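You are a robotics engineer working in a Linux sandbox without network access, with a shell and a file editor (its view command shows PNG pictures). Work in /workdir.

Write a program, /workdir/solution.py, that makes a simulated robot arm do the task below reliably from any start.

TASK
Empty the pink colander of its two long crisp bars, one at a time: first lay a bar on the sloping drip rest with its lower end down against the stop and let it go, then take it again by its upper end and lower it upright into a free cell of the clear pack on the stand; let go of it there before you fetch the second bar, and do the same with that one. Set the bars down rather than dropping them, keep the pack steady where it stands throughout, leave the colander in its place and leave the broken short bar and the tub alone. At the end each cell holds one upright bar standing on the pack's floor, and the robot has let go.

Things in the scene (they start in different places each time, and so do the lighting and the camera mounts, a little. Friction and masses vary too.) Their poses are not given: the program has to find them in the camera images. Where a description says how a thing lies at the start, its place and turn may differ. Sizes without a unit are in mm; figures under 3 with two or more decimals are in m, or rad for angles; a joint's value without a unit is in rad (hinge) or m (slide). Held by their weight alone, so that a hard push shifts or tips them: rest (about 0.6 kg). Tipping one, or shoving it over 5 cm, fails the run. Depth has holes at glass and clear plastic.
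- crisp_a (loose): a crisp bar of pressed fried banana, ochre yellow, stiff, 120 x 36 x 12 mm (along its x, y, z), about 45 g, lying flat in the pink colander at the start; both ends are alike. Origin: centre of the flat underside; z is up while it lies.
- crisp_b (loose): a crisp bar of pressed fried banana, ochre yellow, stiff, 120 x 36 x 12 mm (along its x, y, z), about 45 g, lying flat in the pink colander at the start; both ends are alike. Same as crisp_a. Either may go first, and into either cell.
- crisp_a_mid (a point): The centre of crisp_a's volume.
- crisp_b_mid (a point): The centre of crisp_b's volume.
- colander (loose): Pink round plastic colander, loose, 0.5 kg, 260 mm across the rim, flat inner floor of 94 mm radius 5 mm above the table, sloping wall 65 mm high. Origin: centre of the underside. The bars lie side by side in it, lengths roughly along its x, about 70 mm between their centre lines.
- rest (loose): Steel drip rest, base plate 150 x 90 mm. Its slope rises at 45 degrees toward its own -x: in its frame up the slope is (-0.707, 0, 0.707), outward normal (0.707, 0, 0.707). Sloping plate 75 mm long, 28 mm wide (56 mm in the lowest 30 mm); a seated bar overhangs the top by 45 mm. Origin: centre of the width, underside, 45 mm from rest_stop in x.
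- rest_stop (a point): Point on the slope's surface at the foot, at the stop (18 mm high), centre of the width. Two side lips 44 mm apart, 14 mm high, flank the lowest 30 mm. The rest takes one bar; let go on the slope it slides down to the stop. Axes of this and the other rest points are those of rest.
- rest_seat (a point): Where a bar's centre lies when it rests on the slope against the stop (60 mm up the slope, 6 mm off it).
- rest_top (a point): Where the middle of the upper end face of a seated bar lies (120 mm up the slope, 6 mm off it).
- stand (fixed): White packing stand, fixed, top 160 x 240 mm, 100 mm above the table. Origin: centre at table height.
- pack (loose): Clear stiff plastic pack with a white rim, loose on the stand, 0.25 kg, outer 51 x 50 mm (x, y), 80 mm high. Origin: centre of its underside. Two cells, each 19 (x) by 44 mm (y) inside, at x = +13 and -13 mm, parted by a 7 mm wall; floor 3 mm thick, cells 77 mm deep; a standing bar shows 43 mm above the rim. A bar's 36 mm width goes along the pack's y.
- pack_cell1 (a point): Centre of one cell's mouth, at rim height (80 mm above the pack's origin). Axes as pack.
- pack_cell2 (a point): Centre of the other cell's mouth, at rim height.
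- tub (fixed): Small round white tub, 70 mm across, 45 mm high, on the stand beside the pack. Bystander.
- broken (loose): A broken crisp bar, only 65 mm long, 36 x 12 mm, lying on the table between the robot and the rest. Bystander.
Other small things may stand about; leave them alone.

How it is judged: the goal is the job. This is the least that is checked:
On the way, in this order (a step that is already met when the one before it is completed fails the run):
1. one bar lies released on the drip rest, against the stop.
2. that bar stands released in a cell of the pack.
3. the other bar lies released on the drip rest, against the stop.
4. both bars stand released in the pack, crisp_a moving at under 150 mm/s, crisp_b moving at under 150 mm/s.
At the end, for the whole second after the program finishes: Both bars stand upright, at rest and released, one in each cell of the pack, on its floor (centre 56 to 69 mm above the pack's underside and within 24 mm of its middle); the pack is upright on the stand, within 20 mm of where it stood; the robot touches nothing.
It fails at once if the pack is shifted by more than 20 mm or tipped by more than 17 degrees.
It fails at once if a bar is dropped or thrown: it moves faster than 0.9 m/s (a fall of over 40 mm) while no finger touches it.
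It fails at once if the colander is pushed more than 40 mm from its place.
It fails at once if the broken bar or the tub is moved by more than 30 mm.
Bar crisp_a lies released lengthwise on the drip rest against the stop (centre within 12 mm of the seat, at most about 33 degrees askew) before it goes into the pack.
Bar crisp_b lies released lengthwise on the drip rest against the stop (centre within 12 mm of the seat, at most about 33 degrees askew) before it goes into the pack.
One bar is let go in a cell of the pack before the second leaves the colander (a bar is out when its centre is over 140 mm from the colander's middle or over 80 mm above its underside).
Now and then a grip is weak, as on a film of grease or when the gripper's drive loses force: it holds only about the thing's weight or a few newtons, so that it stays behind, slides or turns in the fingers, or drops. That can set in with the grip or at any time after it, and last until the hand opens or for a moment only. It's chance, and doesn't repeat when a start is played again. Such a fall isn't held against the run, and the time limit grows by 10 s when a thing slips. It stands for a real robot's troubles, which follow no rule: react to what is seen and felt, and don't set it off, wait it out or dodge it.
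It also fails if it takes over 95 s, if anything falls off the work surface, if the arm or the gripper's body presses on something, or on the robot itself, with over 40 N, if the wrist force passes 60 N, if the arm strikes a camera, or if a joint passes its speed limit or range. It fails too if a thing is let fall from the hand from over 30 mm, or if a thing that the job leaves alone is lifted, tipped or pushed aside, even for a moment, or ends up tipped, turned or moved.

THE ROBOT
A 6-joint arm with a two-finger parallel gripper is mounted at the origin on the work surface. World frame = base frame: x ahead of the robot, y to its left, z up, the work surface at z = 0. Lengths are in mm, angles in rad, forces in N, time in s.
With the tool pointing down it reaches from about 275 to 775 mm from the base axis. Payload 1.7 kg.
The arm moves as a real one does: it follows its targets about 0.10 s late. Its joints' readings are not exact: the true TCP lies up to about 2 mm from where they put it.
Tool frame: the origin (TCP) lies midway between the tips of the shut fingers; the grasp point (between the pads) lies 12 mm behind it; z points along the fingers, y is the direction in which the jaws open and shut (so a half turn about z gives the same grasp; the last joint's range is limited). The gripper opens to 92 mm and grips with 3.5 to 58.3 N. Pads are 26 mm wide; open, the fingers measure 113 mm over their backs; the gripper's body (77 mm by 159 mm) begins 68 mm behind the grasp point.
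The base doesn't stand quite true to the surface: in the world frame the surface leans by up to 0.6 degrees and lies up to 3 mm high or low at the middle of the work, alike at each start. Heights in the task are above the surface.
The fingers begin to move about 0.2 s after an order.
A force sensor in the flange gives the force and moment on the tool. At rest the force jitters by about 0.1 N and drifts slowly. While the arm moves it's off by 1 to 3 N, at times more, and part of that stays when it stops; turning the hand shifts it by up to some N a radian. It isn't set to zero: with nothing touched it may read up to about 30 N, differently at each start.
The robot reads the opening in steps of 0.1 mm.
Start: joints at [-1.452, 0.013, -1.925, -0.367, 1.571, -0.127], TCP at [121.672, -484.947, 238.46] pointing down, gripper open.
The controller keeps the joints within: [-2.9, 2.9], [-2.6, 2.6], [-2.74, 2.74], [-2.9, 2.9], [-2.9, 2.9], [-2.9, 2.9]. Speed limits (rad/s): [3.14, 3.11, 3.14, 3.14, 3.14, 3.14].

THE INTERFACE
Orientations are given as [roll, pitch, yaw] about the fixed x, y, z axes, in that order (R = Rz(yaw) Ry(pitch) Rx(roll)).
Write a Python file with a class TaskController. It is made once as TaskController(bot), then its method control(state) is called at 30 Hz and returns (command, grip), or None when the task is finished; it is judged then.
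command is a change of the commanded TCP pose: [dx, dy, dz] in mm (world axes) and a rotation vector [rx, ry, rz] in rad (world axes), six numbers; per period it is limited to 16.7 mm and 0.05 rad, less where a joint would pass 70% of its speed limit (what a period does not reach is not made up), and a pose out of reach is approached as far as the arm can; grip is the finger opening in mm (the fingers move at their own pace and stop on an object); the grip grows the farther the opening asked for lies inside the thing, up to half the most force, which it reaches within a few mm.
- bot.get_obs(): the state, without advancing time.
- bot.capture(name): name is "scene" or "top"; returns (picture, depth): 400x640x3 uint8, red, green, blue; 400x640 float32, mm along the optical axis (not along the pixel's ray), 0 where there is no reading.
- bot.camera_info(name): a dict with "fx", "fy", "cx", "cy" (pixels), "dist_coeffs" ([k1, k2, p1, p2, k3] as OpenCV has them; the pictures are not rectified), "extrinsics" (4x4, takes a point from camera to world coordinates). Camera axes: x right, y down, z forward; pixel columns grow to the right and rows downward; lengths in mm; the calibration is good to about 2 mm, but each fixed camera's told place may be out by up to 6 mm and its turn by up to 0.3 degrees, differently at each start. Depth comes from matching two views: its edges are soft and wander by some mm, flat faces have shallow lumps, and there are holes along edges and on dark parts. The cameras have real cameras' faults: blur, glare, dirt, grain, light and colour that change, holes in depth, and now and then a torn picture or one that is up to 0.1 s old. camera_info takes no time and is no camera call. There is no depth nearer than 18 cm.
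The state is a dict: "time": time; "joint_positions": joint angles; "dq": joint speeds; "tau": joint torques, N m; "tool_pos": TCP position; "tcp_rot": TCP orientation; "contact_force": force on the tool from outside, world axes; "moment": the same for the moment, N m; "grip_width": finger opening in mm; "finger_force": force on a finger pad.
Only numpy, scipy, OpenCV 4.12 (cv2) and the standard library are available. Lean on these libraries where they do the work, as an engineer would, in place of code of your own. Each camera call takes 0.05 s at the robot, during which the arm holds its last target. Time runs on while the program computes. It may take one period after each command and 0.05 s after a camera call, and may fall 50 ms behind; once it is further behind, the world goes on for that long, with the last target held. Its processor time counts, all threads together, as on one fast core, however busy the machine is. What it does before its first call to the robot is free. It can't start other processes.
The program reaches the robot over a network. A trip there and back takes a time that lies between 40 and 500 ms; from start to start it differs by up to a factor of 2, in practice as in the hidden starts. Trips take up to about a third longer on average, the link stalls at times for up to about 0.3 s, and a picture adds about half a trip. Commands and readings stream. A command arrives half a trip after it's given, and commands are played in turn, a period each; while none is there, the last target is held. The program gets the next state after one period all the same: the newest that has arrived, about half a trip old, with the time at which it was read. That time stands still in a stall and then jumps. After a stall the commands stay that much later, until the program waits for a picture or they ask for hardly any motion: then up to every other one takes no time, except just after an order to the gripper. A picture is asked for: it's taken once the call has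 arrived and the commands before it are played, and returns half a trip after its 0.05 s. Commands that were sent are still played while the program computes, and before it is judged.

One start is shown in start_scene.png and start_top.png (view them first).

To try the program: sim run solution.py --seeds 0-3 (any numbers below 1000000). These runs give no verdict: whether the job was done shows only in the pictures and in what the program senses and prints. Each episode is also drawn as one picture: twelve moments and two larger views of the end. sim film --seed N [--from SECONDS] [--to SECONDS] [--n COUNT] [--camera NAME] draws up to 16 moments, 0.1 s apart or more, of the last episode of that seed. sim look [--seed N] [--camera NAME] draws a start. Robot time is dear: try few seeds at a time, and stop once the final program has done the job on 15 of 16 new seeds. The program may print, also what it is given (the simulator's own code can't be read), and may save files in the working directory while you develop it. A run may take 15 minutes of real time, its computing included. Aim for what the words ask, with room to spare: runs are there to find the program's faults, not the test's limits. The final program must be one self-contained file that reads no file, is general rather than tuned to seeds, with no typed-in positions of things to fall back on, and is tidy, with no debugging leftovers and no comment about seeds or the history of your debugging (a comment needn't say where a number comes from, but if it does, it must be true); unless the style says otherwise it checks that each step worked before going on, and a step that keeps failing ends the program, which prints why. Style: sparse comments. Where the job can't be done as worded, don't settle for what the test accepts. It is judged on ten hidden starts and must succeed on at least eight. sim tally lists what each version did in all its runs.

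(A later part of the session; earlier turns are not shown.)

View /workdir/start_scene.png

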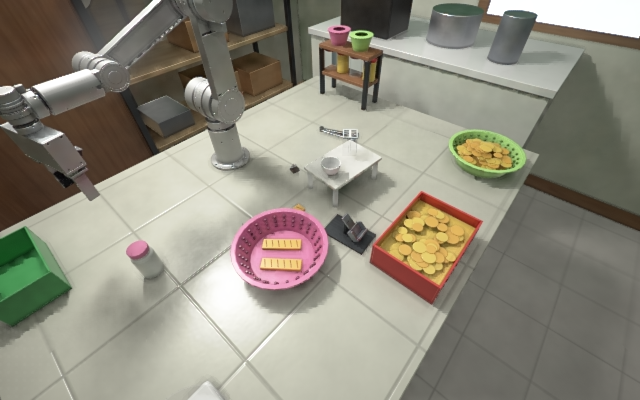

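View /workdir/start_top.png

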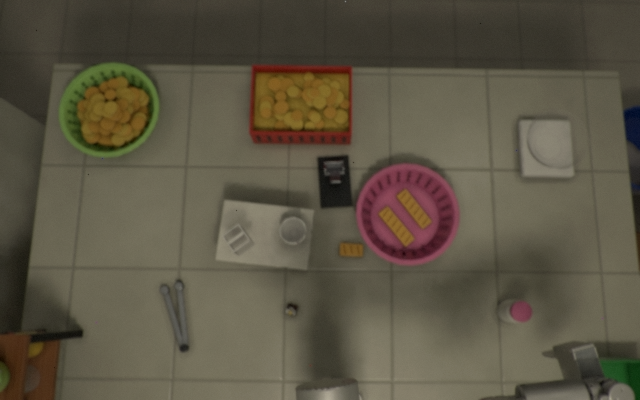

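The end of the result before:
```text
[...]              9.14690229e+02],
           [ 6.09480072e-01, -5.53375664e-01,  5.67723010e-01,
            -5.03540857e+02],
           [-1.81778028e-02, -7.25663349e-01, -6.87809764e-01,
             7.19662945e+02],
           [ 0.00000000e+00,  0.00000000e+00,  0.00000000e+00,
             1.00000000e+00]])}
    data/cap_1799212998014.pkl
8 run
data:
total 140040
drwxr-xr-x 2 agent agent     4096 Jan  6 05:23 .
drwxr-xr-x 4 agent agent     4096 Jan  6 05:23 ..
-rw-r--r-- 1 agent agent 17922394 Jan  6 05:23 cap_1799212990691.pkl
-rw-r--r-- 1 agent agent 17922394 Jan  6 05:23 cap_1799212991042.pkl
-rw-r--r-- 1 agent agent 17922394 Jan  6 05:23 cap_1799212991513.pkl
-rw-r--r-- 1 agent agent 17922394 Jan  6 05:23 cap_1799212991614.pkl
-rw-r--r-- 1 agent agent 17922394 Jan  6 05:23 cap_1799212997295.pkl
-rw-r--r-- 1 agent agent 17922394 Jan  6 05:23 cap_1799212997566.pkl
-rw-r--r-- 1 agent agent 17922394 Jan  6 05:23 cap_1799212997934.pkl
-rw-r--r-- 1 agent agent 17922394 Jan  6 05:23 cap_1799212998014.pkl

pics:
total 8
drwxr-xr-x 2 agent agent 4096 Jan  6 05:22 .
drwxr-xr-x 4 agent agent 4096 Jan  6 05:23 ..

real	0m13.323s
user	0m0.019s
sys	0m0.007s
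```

```bash
cd /workdir/data; mv cap_1799212991513.pkl s0.pkl; mv cap_1799212991614.pkl s1.pkl; mv cap_1799212991042.pkl s2.pkl; mv cap_1799212990691.pkl s3.pkl; mv cap_1799212997295.pkl s4.pkl; mv cap_1799212997566.pkl s5.pkl; mv cap_1799212997934.pkl s6.pkl; mv cap_1799212998014.pkl s7.pkl; cd ..
cat > v1.py <<'E'
import pickle,numpy as np,cv2
T=[];S=[]
for i in range(8):
    d=pickle.load(open(f'data/s{i}.pkl','rb'))
    T.append(cv2.resize(d['top'][0][0][100:320,170:490],None,fx=2,fy=2,interpolation=cv2.INTER_CUBIC))
    S.append(cv2.resize(d['scene'][0][0][100:320,170:490],None,fx=2,fy=2,interpolation=cv2.INTER_CUBIC))
for n,L in(('t',T),('s',S)):
    cv2.imwrite(f'pics/all_{n}.png',np.vstack([np.hstack(L[i:i+2]) for i in range(0,8,2)])[...,::-1])
E
python3 v1.py
```

View /workdir/pics/all_t.png

View /workdir/pics/all_s.png

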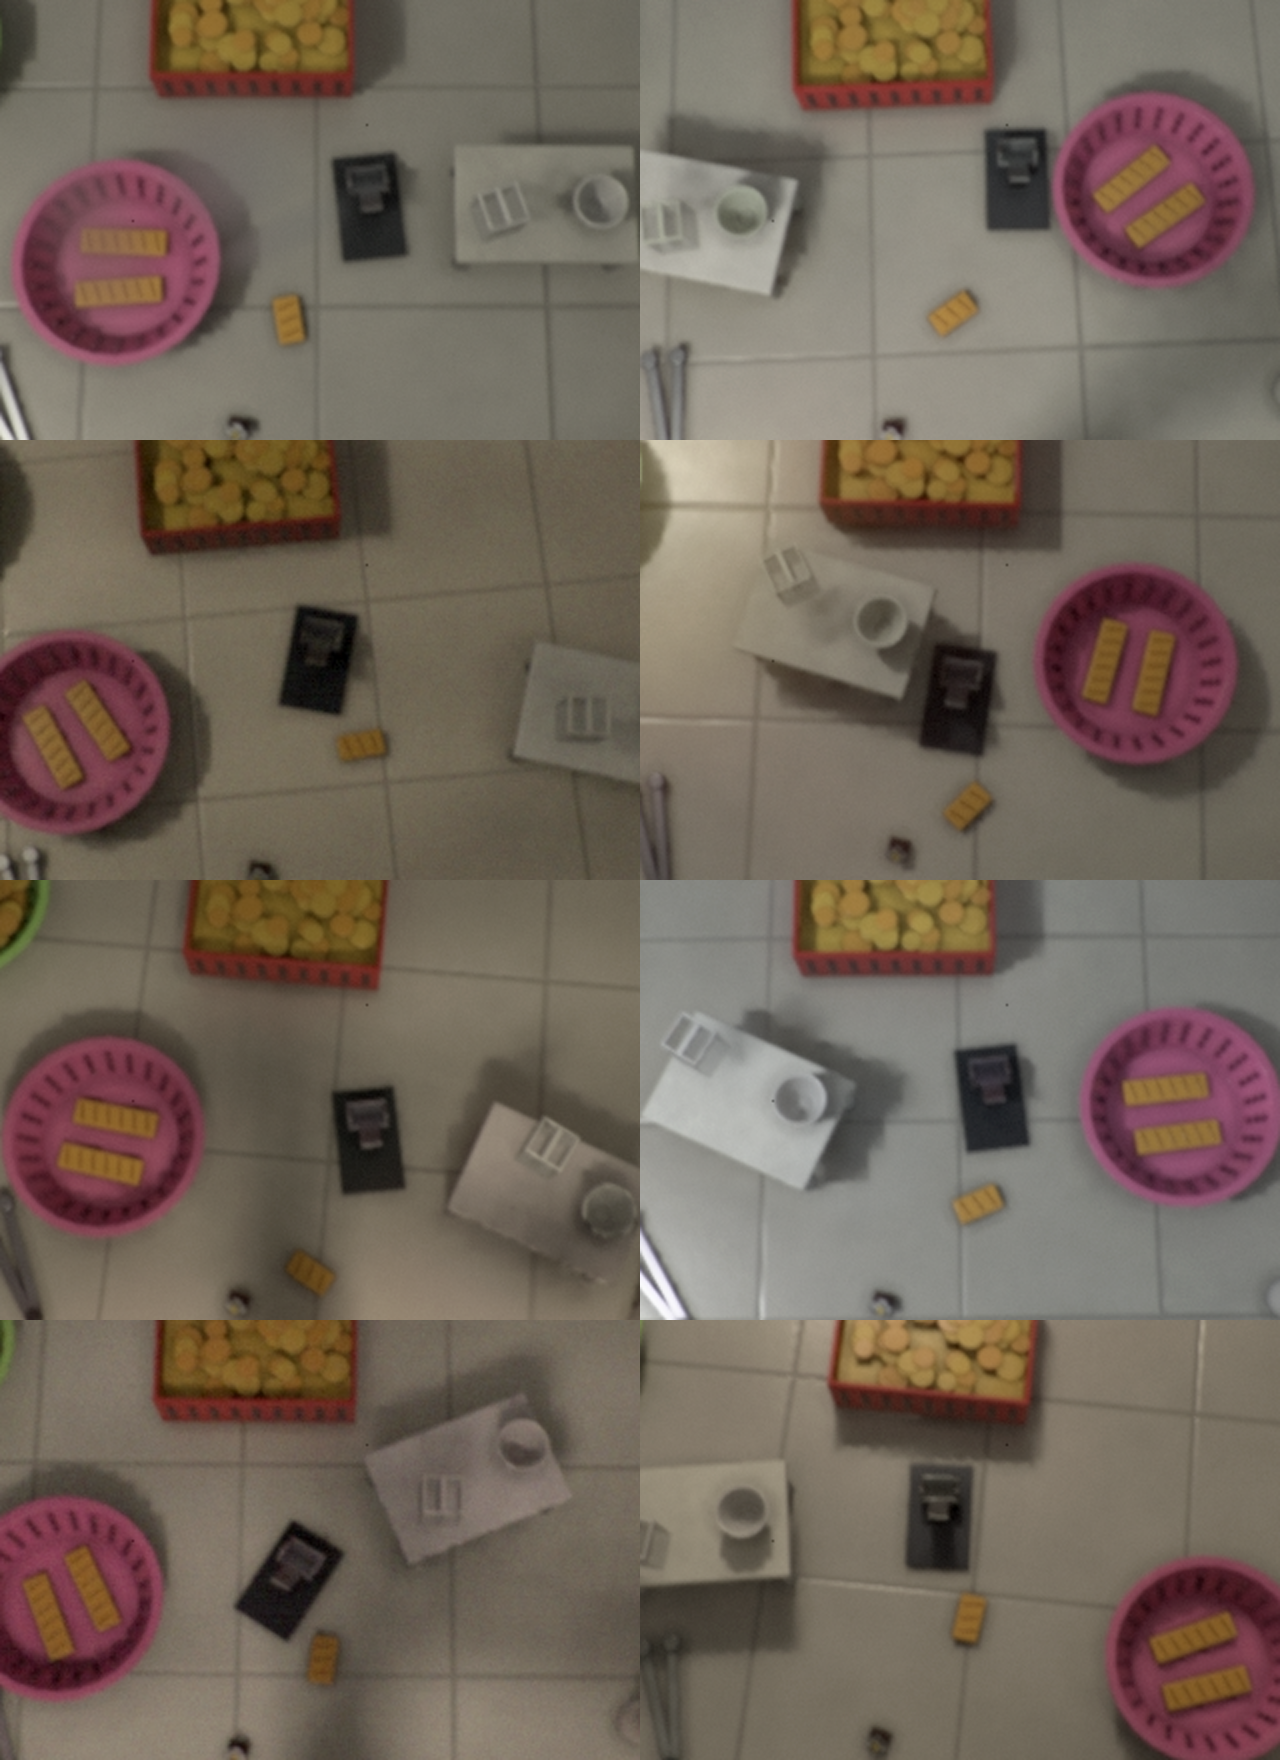

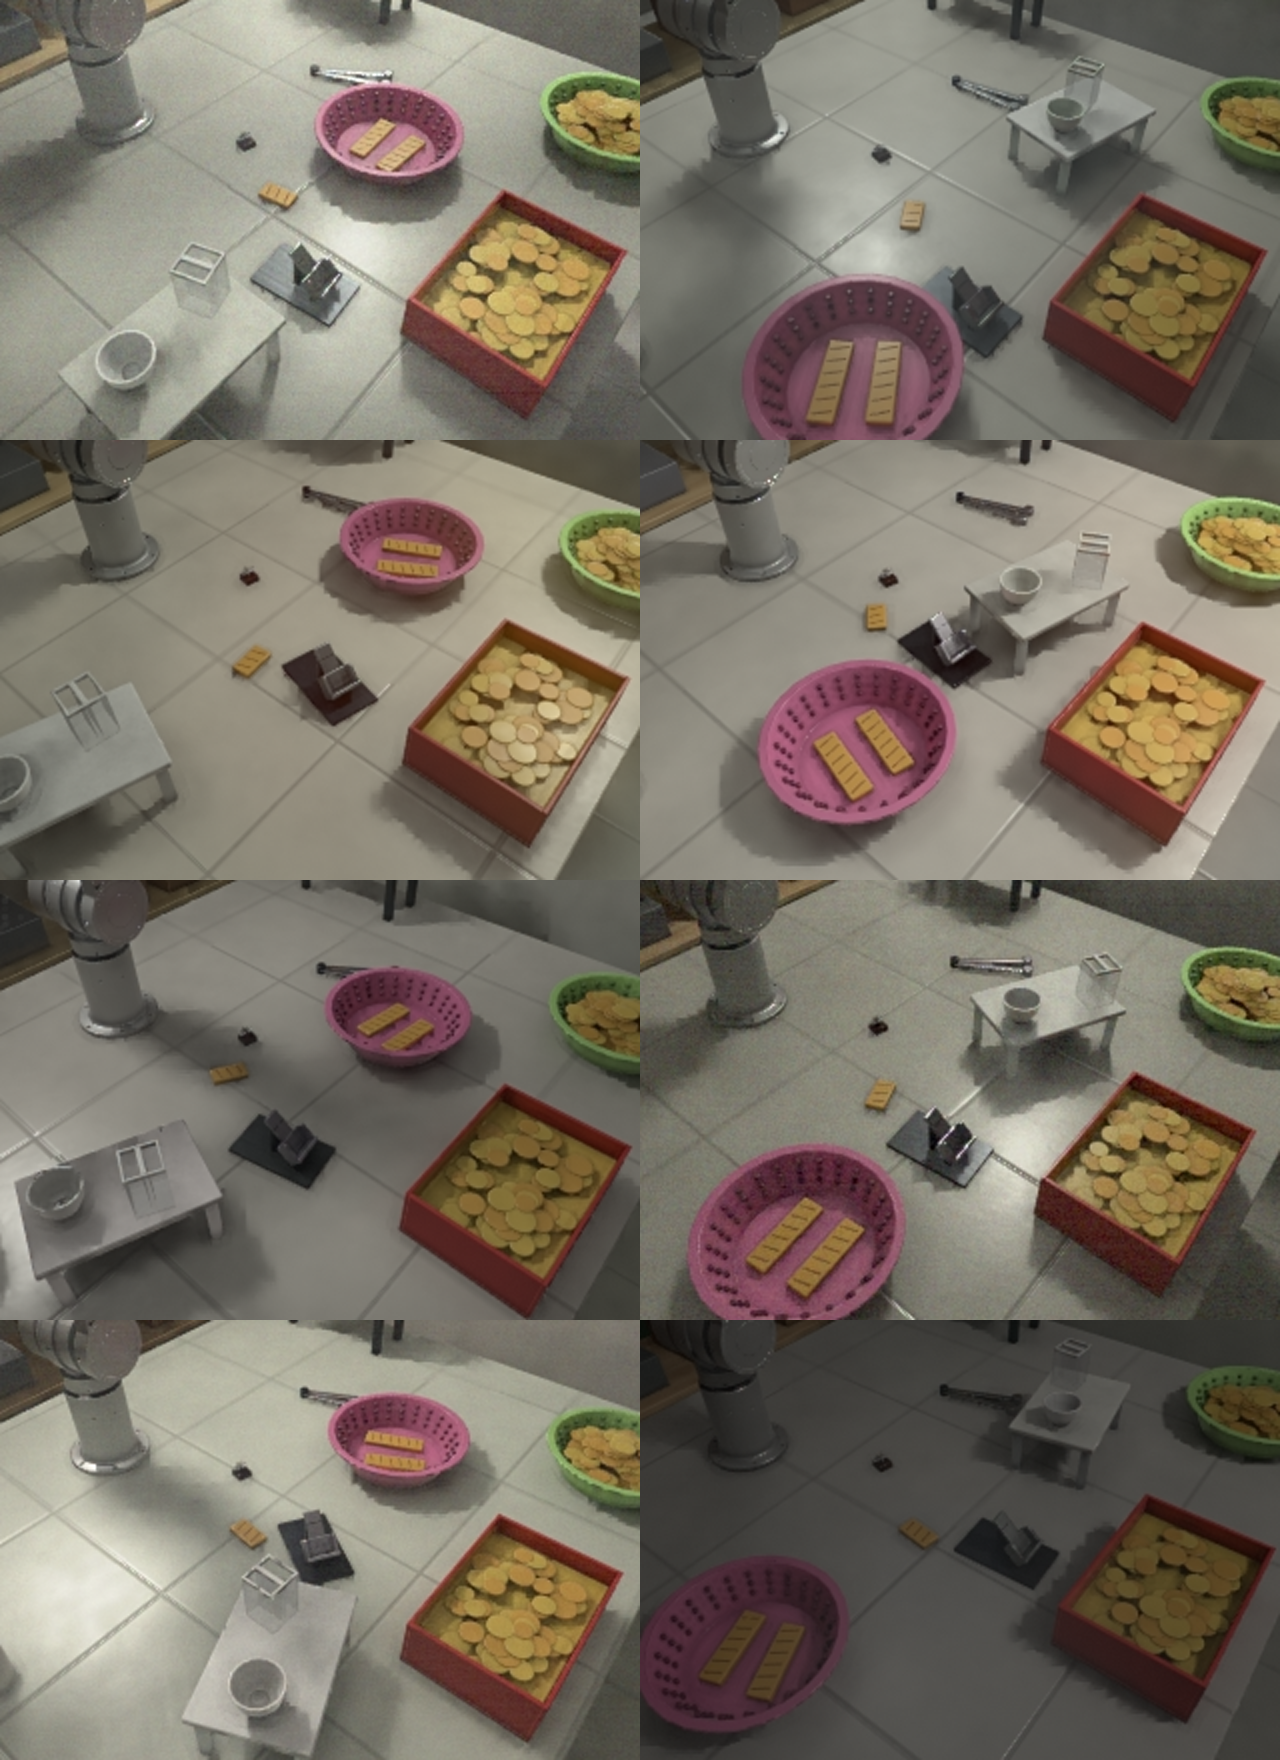

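```bash
cd /workdir; cat > lib0.py <<'E'
import pickle,numpy as np,cv2
def load(i): return pickle.load(open(f'data/s{i}.pkl','rb'))
def K(c): return np.array([[c['fx'],0,c['cx']],[0,c['fy'],c['cy']],[0,0,1]])
def rays(c):
    u,v=np.meshgrid(np.arange(640.),np.arange(400.))
    p=cv2.undistortPoints(np.stack([u,v],-1).reshape(-1,1,2),K(c),c['dist_coeffs']).reshape(400,640,2)
    return np.dstack([p,np.ones((400,640))])
def cloud(c,d):
    E=c['extrinsics']; return (rays(c)*d[...,None])@E[:3,:3].T+E[:3,3]
def proj(c,P):
    E=c['extrinsics']; q=(P-E[:3,3])@E[:3,:3]
    x=q[...,:2]/q[...,2:]; r2=(x**2).sum(-1,keepdims=True)
    return x*(1+c['dist_coeffs'][0]*r2)*[c['fx'],c['fy']]+[c['cx'],c['cy']]
def ortho(c,img,x0,y0,z,half,res):
    g=np.arange(-half,half,res)
    X,Y=np.meshgrid(x0-g,y0-g,indexing='ij')
    uv=proj(c,np.dstack([X,Y,np.full_like(X,z)])).astype(np.float32)
    return cv2.remap(img,uv[...,0],uv[...,1],cv2.INTER_CUBIC)
def avg(d,n):
    im=np.mean([a[0] for a in d[n]],0).astype(np.float32)
    D=np.array([a[1] for a in d[n]]); k=(D>0).sum(0)
    return im,np.where(k>0,D.sum(0)/np.maximum(k,1),0)
E
cat > v2.py <<'E'
from lib0 import *
R=[]
for i in (0,1,3):
    d=load(i); row=[]
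    for n in ('top','scene'):
        im,D=avg(d,n); P=cloud(d[n+'_info'],D)
        z=cv2.applyColorMap(np.clip((P[...,2]+20)*255/220,0,255).astype(np.uint8),cv2.COLORMAP_TURBO); z[D==0]=0
        row.append(cv2.resize(z[80:340,140:540],None,fx=2,fy=2,interpolation=cv2.INTER_NEAREST))
        m=(D>0)&(abs(P[...,2])<15)&(P[...,0]>200)&(P[...,0]<750)&(abs(P[...,1])<500)
        Q=P[m]
        for k in range(4):
            A=np.c_[Q[:,0]-500,Q[:,1],np.ones(len(Q))]; co=np.linalg.lstsq(A,Q[:,2],rcond=None)[0]; r=Q[:,2]-A@co; Q=Q[abs(r)<2.5*r.std()]
        print(i,n,co,r.std(), np.std(d[n][0][1][m]-d[n][1][1][m]), np.median(abs(d[n][0][1][m]-d[n][1][1][m])))
    R.append(np.hstack(row))
cv2.imwrite('pics/d.png',np.vstack(R))
E
python3 v2.py
```

View /workdir/pics/d.png

```text
0 top [ 0.00310927  0.00542721 -0.70545274] 2.39650445716433 167.77516 3.3601074
0 scene [-2.30652618e-03  6.49251586e-03  7.49665010e+00] 1.1702580915494176 77.7525 1.7159424
1 top [ 2.65668857e-03  7.88520280e-03 -4.40514016e+00] 2.614560869186635 143.74765 3.4836426
1 scene [ 4.26888962e-03  5.99016312e-03 -6.35961919e+00] 1.607350801683088 99.92743 1.7269287
3 top [ 2.50425655e-03 -1.25173492e-03  6.73918443e+00] 2.4225397345893462 177.39659 3.4766235
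3 scene [ 3.58867426e-03  1.46660422e-03 -3.95165801e+00] 1.388727789219603 103.36869 1.7328186
```

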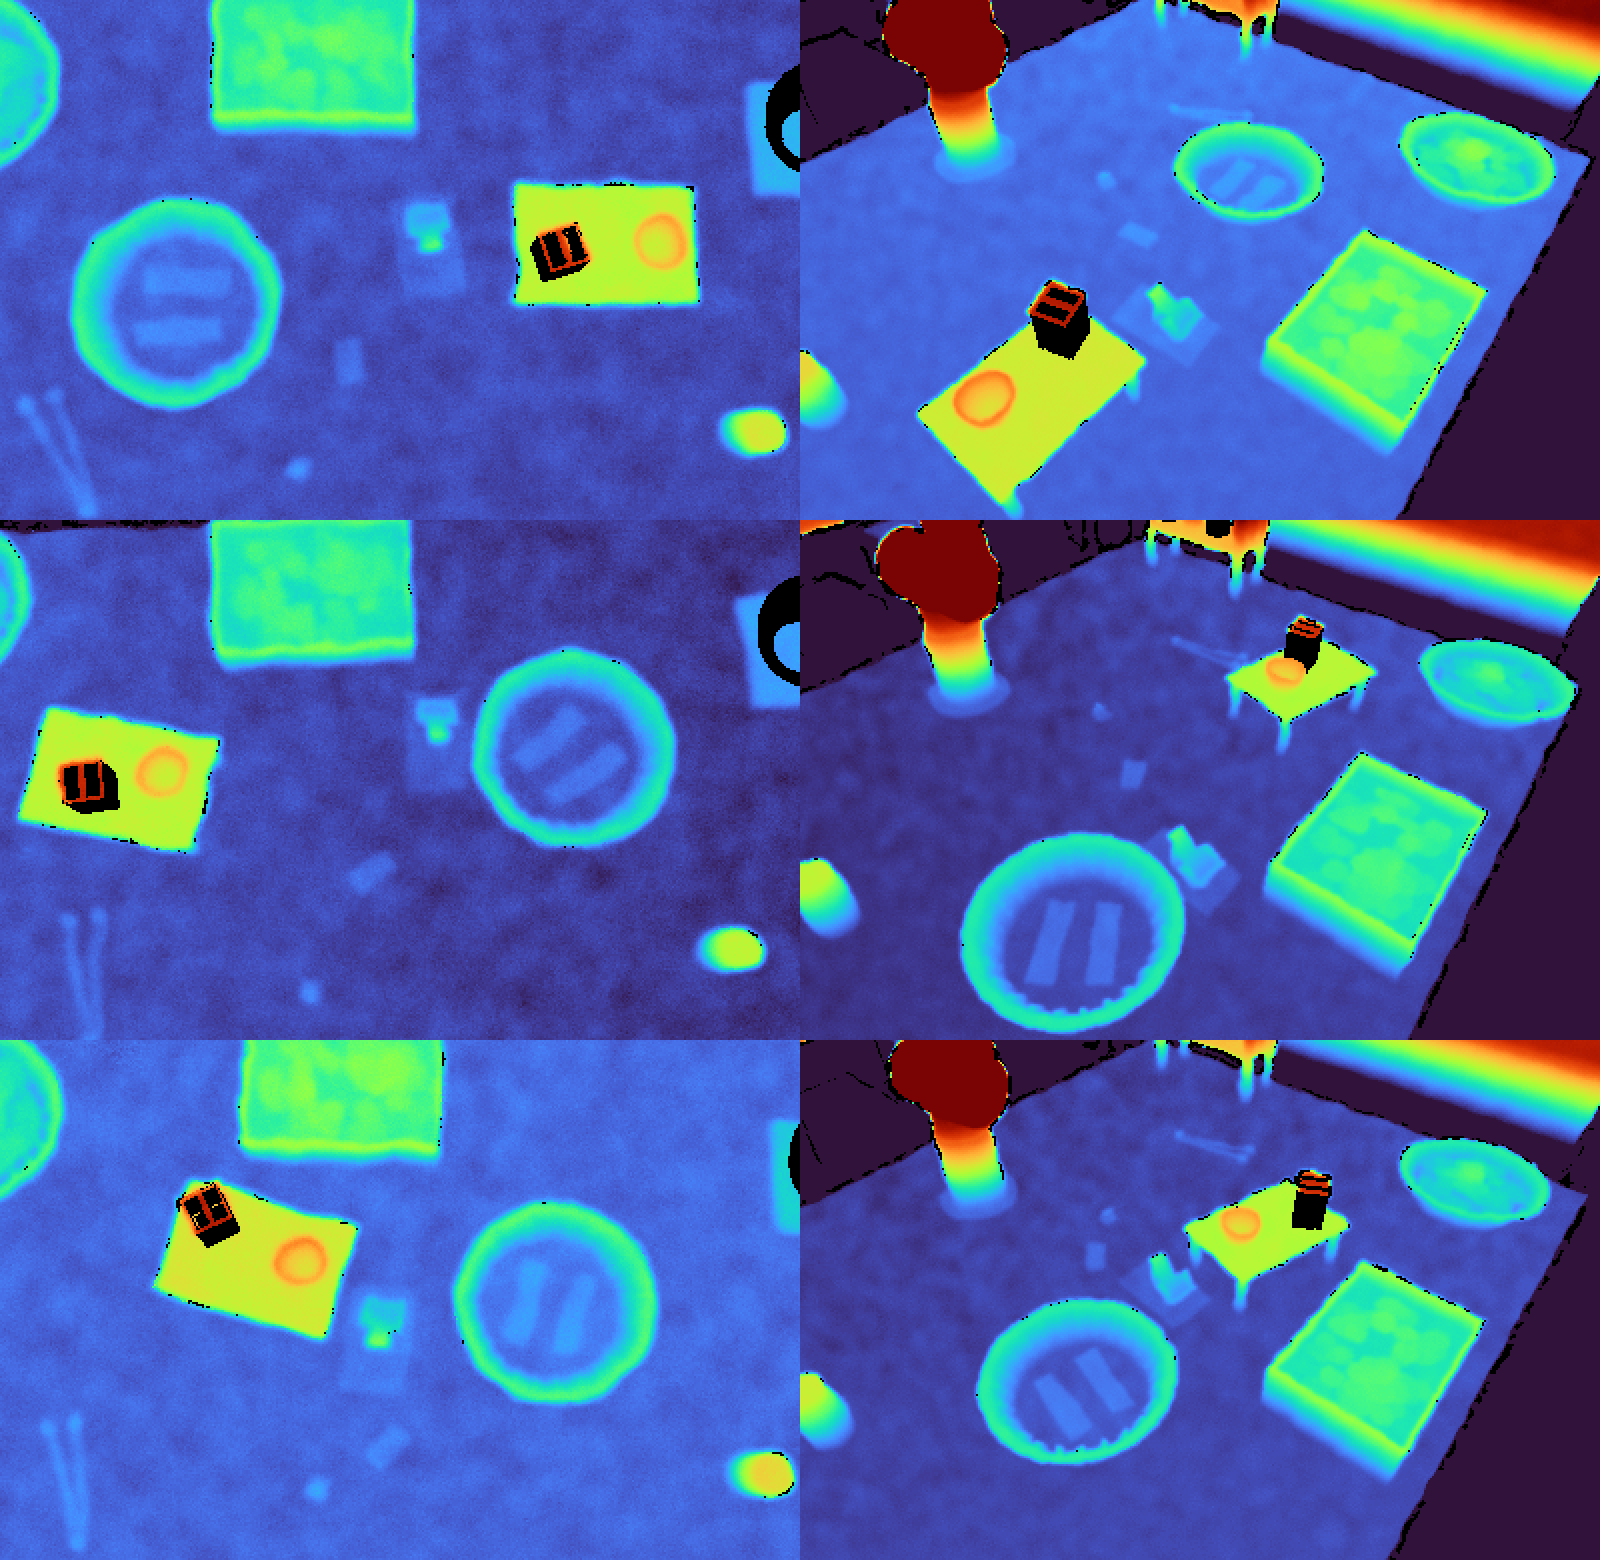

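```bash
cd /workdir; cat > v3.py <<'E'
from lib0 import *
rows=[];rr=[]
for i in range(8):
    d=load(i); im,D=avg(d,'top'); c=d['top_info']; P=cloud(c,D)
    ws=(P[...,0]>300)&(P[...,0]<750)&(abs(P[...,1])<450)&(D>0)
    m=ws&(P[...,2]>160)&(P[...,2]<195); p=np.median(P[m],0); p[2]=180
    g=im.mean(2); dark=(g<0.5*np.median(g[ws]))&ws&(P[...,2]<70)&(abs(P[...,1])<150)&(P[...,0]<650)&(abs(im[...,0]-im[...,1])<12)
    r=np.median(P[dark],0); print(i,p,r)
    row=[];row2=[]
    for n in ('top','scene'):
        im,D=avg(d,n); c=d[n+'_info']
        u,v=proj(c,p).astype(int); h=20
        a=im[v-h:v+h,u-h:u+h]; a=(a-a.min())*255/(a.max()-a.min())
        row.append(cv2.resize(a,(240,240),interpolation=cv2.INTER_NEAREST))
        z=cloud(c,d[n][0][1])[...,2]
        z=cv2.applyColorMap(np.clip((z-80)*255/120,0,255).astype(np.uint8),cv2.COLORMAP_TURBO)[...,::-1]; z[d[n][0][1]==0]=0
        row.append(cv2.resize(z[v-h:v+h,u-h:u+h],(240,240),interpolation=cv2.INTER_NEAREST))
        u,v=proj(c,r).astype(int); h=36
        a=im[v-h:v+h,u-h:u+h]; a=np.clip((a-a.min())*255/(np.percentile(a,90)-a.min()),0,255)
        row.append(cv2.resize(a,(240,240),interpolation=cv2.INTER_CUBIC))
    rows.append(np.hstack(row))
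cv2.imwrite('pics/z.png',np.clip(np.vstack(rows)[...,::-1],0,255))
E
python3 v3.py
```

View /workdir/pics/z.png

```text
0 [ 521.97557231 -220.45077324  180.        ] [561.97389833 -61.61898667   8.42977224]
1 [523.11387603 397.77633606 180.        ] [588.78532414 -60.34761815   3.81575346]
2 [ 415.55152066 -318.38613716  180.        ] [553.22438008   8.33418791   7.7319826 ]
3 [605.06341421 254.05210481 180.        ] [476.10131627  43.43385934  14.05648281]
4 [ 473.97242723 -264.41150619  180.        ] [484.04090125 -42.94393145   6.26361546]
5 [583.79082311 346.21174141 180.        ] [540.74506546 -34.93637533   4.45555385]
6 [ 574.39770635 -149.0508524   180.        ] [487.68651341  48.66685651   5.2168688 ]
7 [465.69621029 438.23635901 180.        ] [560.92332487  64.95178691   1.18386766]
[ WARN:0@0.763] global loadsave.cpp:1063 imwrite_ Unsupported depth image for selected encoder is fallbacked to CV_8U.
```

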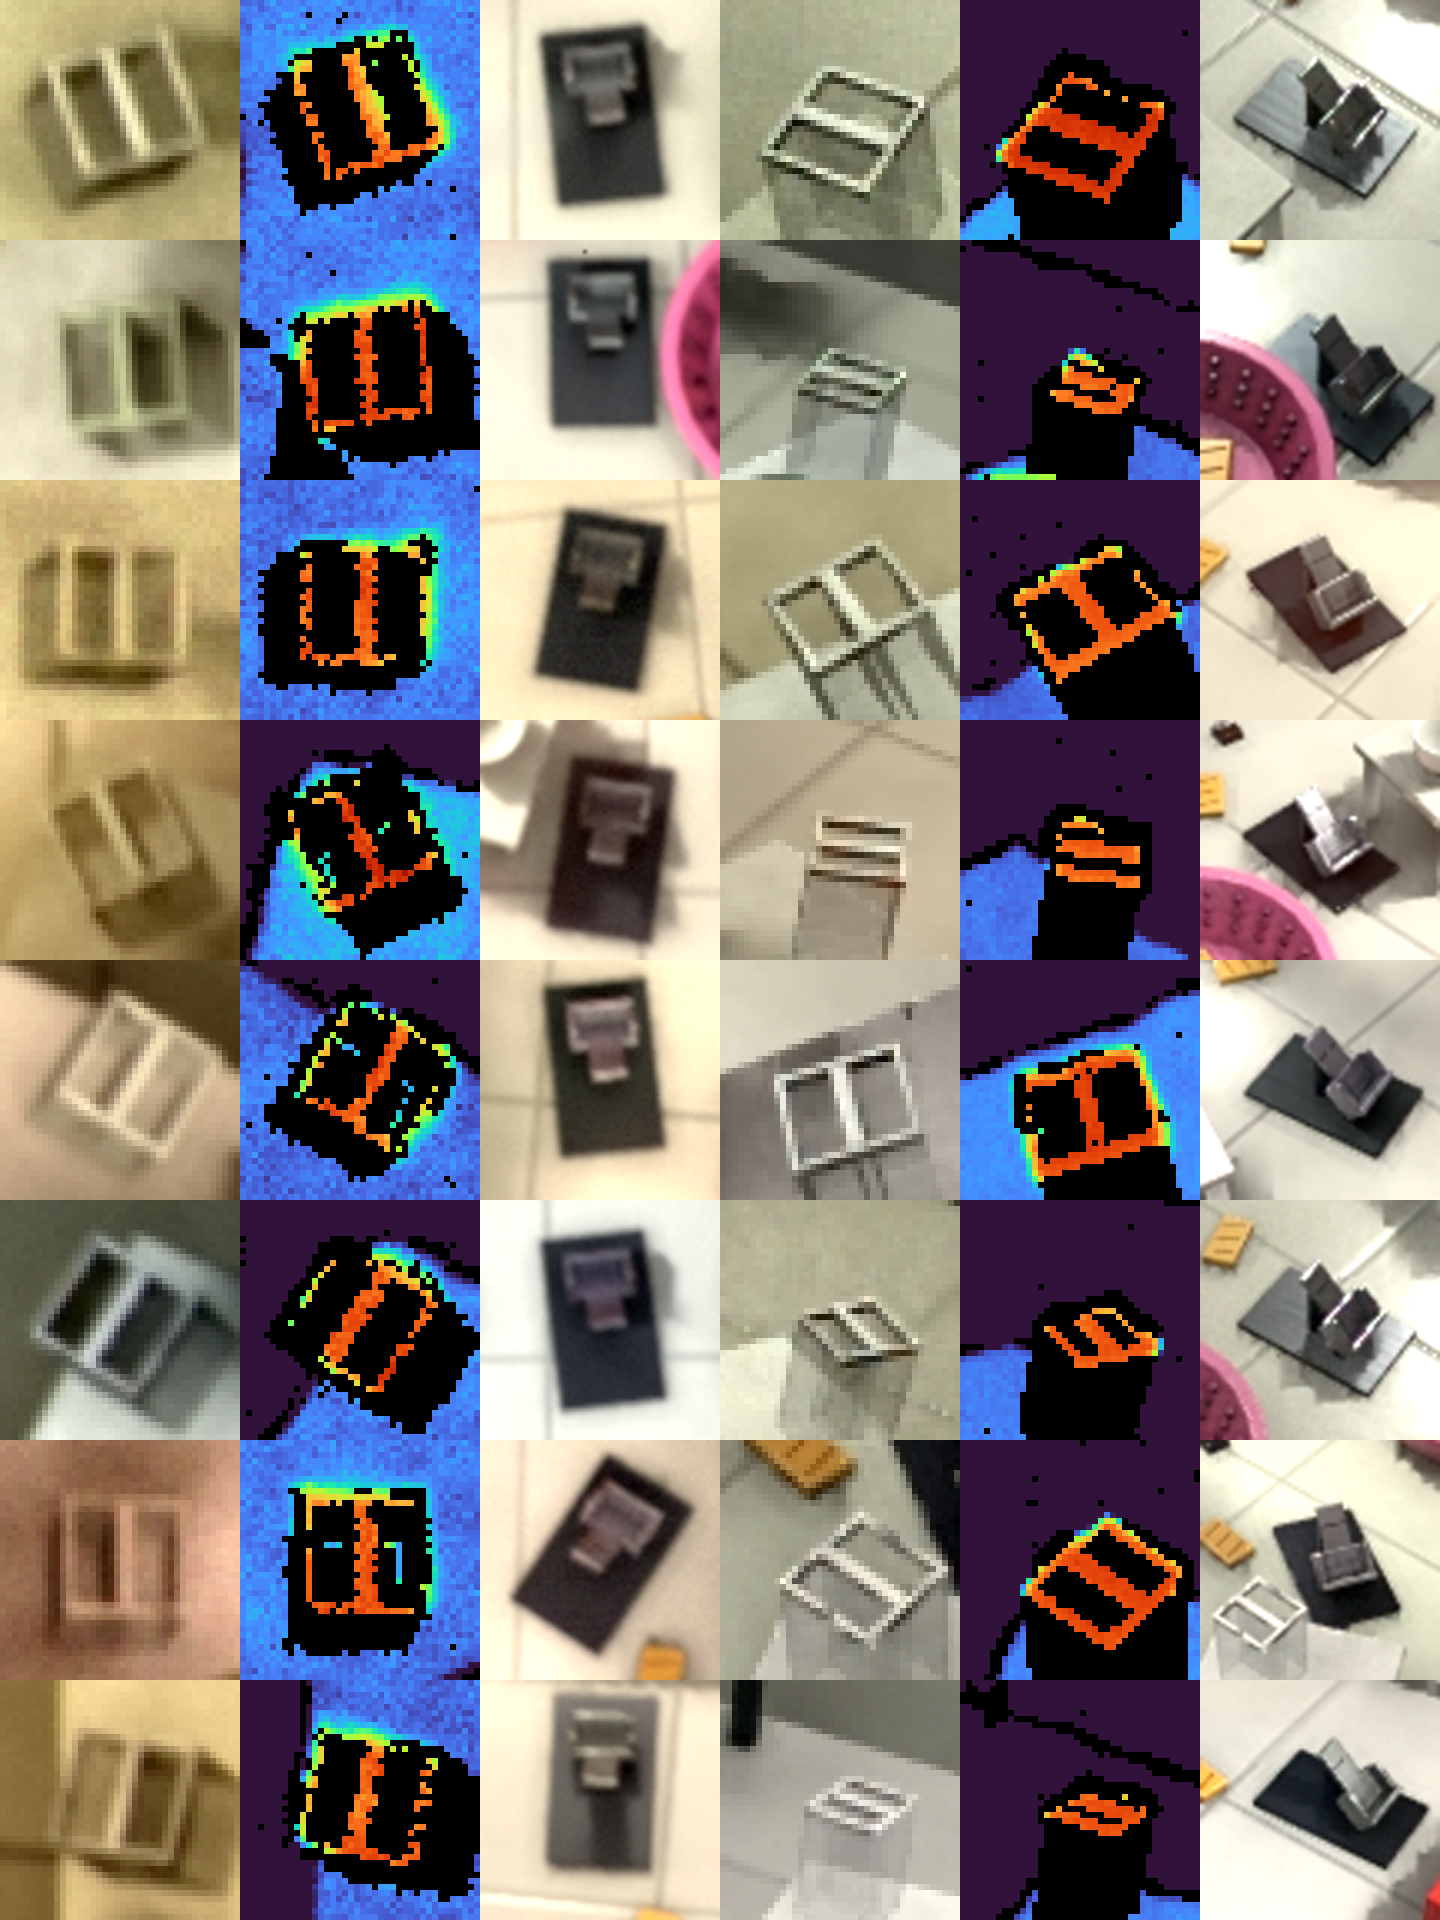

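```bash
cd /workdir; cat > v4.py <<'E'
from lib0 import *
from scipy.spatial.transform import Rotation as Ro
from scipy.optimize import least_squares
from scipy.ndimage import map_coordinates, gaussian_filter
def level(c,D):
    P=cloud(c,D); m=(D>0)&(abs(P[...,2])<15)&(P[...,0]>200)&(P[...,0]<750)&(abs(P[...,1])<500); Q=P[m]
    for k in range(5):
        A=np.c_[Q[:,0]-500,Q[:,1],np.ones(len(Q))]; co=np.linalg.lstsq(A,Q[:,2],rcond=None)[0]; r=Q[:,2]-A@co; Q=Q[abs(r)<2.5*r.std()]
    R=Ro.from_rotvec([-co[1],co[0],0]).as_matrix(); T=np.eye(4); T[:3,:3]=R; T[:3,3]=[500,0,0]-R@[500,0,co[2]]
    c=dict(c); c['extrinsics']=T@c['extrinsics']; return c,co
allP={'top':[],'scene':[]}; orth={'top':[],'scene':[]}
for i in range(8):
    d=load(i); x0=None
    for n in('top','scene'):
        im,D=avg(d,n); c,co=level(d[n+'_info'],D); P=cloud(c,D); g=im.mean(2)
        ws=(P[...,0]>300)&(P[...,0]<750)&(abs(P[...,1])<450)&(D>0)
        st=ws&(abs(P[...,2]-100)<8)&(abs(im[...,0]-im[...,2])<0.3*g); st=cv2.erode(st.astype(np.uint8),np.ones((7,7)))>0
        if x0 is None:
            dark=(g<0.6*np.median(g[ws]))&ws&(P[...,2]<9)&(P[...,2]>2)&(abs(P[...,1])<150)&(P[...,0]<650)&(abs(im[...,0]-im[...,1])<12)
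            dark=cv2.morphologyEx(dark.astype(np.uint8),cv2.MORPH_CLOSE,np.ones((3,3)))
            k,L,S,_=cv2.connectedComponentsWithStats(dark); Q=P[L==1+np.argmax(S[1:,4])]
            (cx,cy),(w,h),a=cv2.minAreaRect(Q[:,:2].astype(np.float32)); a=np.radians(a if w>h else a+90); a=(a+np.pi/2)%np.pi-np.pi/2
            x0=np.array([cx,cy,a])
        gs=gaussian_filter(np.log(g+10),0.7)
        t=np.linspace(-.9,.9,25); o=np.ones(25)
        E=np.r_[np.c_[75*t,45*o],np.c_[75*t,-45*o],np.c_[75*o,45*t],np.c_[-75*o,45*t]]; N=np.repeat([[0,1],[0,-1],[1,0],[-1,0]],25,0)
        def W(x,e,z): 
            R=np.array([[np.cos(x[2]),-np.sin(x[2])],[np.sin(x[2]),np.cos(x[2])]]); return np.c_[e@R.T+x[:2],np.full(len(e),z)]
        def sc(x):
            a=proj(c,W(x,E+2.5*N,4)); b=proj(c,W(x,E-2.5*N,4))
            return -np.mean(map_coordinates(gs,a.T[::-1],order=1)-map_coordinates(gs,b.T[::-1],order=1))
        from scipy.optimize import minimize
        cand=[x0+[dx,dy,da] for dx in range(-15,16,3) for dy in range(-15,16,3) for da in np.arange(-.15,.16,.05)]
        x=min(cand,key=sc); x=minimize(sc,x,method='Nelder-Mead',options=dict(initial_simplex=x+np.r_[np.zeros((1,3)),np.diag([1,1,.02])])).x
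        print(i,n,co.round(4),x.round(3),'stand',np.median(P[st][:,2]).round(2))
        x0=x; R=Ro.from_rotvec([0,0,x[2]]).as_matrix(); Q=(P[D>0]-[x[0],x[1],0])@R; Q=Q[(abs(Q[:,0])<85)&(abs(Q[:,1])<50)]; allP[n].append(Q)
img=np.full((900,1400,3),255,np.uint8)
for j,n in enumerate(allP):
    Q=np.vstack(allP[n])
    for sel,col in((abs(Q[:,1])<9,(0,0,255)),((abs(Q[:,1])>21)&(abs(Q[:,1])<27),(255,0,0))):
        for q in Q[sel]: cv2.circle(img,(int(700+q[0]*5),int(420+450*j-q[2]*5)),1,col,-1)
    for z in range(0,81,10): cv2.line(img,(0,420+450*j-5*z),(1400,420+450*j-5*z),(190,190,190))
    s=Q[(abs(Q[:,1])<8)&(Q[:,0]>8)&(Q[:,0]<35)&(Q[:,2]>20)]; print(n,'x+z',np.median(s[:,0]+s[:,2]), 'plate',np.median(Q[(Q[:,0]<-30)&(Q[:,0]>-60)&(abs(Q[:,1])<30),2]))
for x in range(-80,81,10): cv2.line(img,(700+5*x,0),(700+5*x,900),(190,190,190) if x else (0,0,0))
cv2.imwrite('pics/r.png',img)
E
python3 v4.py
```

View /workdir/pics/r.png

```text
0 top [ 0.003   0.0053 -0.7577] [ 5.70433e+02 -6.13380e+01  9.80000e-02] stand 100.6
0 scene [-2.300e-03  6.500e-03  7.492e+00] [ 5.67796e+02 -6.67980e+01  1.00000e-01] stand 99.75
1 top [ 2.3000e-03  8.0000e-03 -4.5097e+00] [ 6.07485e+02 -6.03380e+01 -1.30000e-02] stand 100.47
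1 scene [ 3.8000e-03  6.1000e-03 -6.5209e+00] [ 6.16091e+02 -6.58300e+01 -6.70000e-02] stand 100.0
2 top [ 0.0059  0.0049 -1.639 ] [ 5.58587e+02  9.26300e+00 -2.71000e-01] stand 100.7
2 scene [ 0.0031  0.0084 -1.1955] [ 5.5067e+02  1.1447e+01 -2.6800e-01] stand 99.98
3 top [ 2.5000e-03 -1.2000e-03  6.7265e+00] [474.166  67.438   1.483] stand 98.91
3 scene [ 3.700e-03  1.400e-03 -4.051e+00] [483.471  68.309   1.457] stand 99.74
4 top [ 8.0000e-04  3.4000e-03 -2.9974e+00] [ 4.97945e+02 -4.36700e+01  1.83000e-01] stand 99.73
4 scene [-1.000e-03  4.200e-03  2.878e+00] [ 5.00651e+02 -4.46340e+01  2.02000e-01] stand 99.46
5 top [ 2.700e-03  2.400e-03 -3.241e+00] [ 5.4538e+02 -3.4718e+01  1.0700e-01] stand 99.84
5 scene [ 1.0000e-04  9.0000e-04 -2.3342e+00] [ 5.48096e+02 -3.87310e+01  1.07000e-01] stand 100.09
6 top [ 4.1000e-03  2.0000e-04 -3.2918e+00] [495.891  48.533  -0.557] stand 100.61
6 scene [0.0052 0.0034 1.2318] [499.797  50.579  -0.556] stand 99.97
7 top [ 5.2000e-03  6.0000e-04 -6.8444e+00] [5.78685e+02 6.86910e+01 6.00000e-02] stand 100.52
7 scene [-9.000e-04  4.000e-03 -1.638e+00] [5.78305e+02 7.04430e+01 5.90000e-02] stand 99.95
top x+z 60.74482827803659 plate 7.822095744769513
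scene x+z 58.77886247795732 plate 8.71771784232476
```

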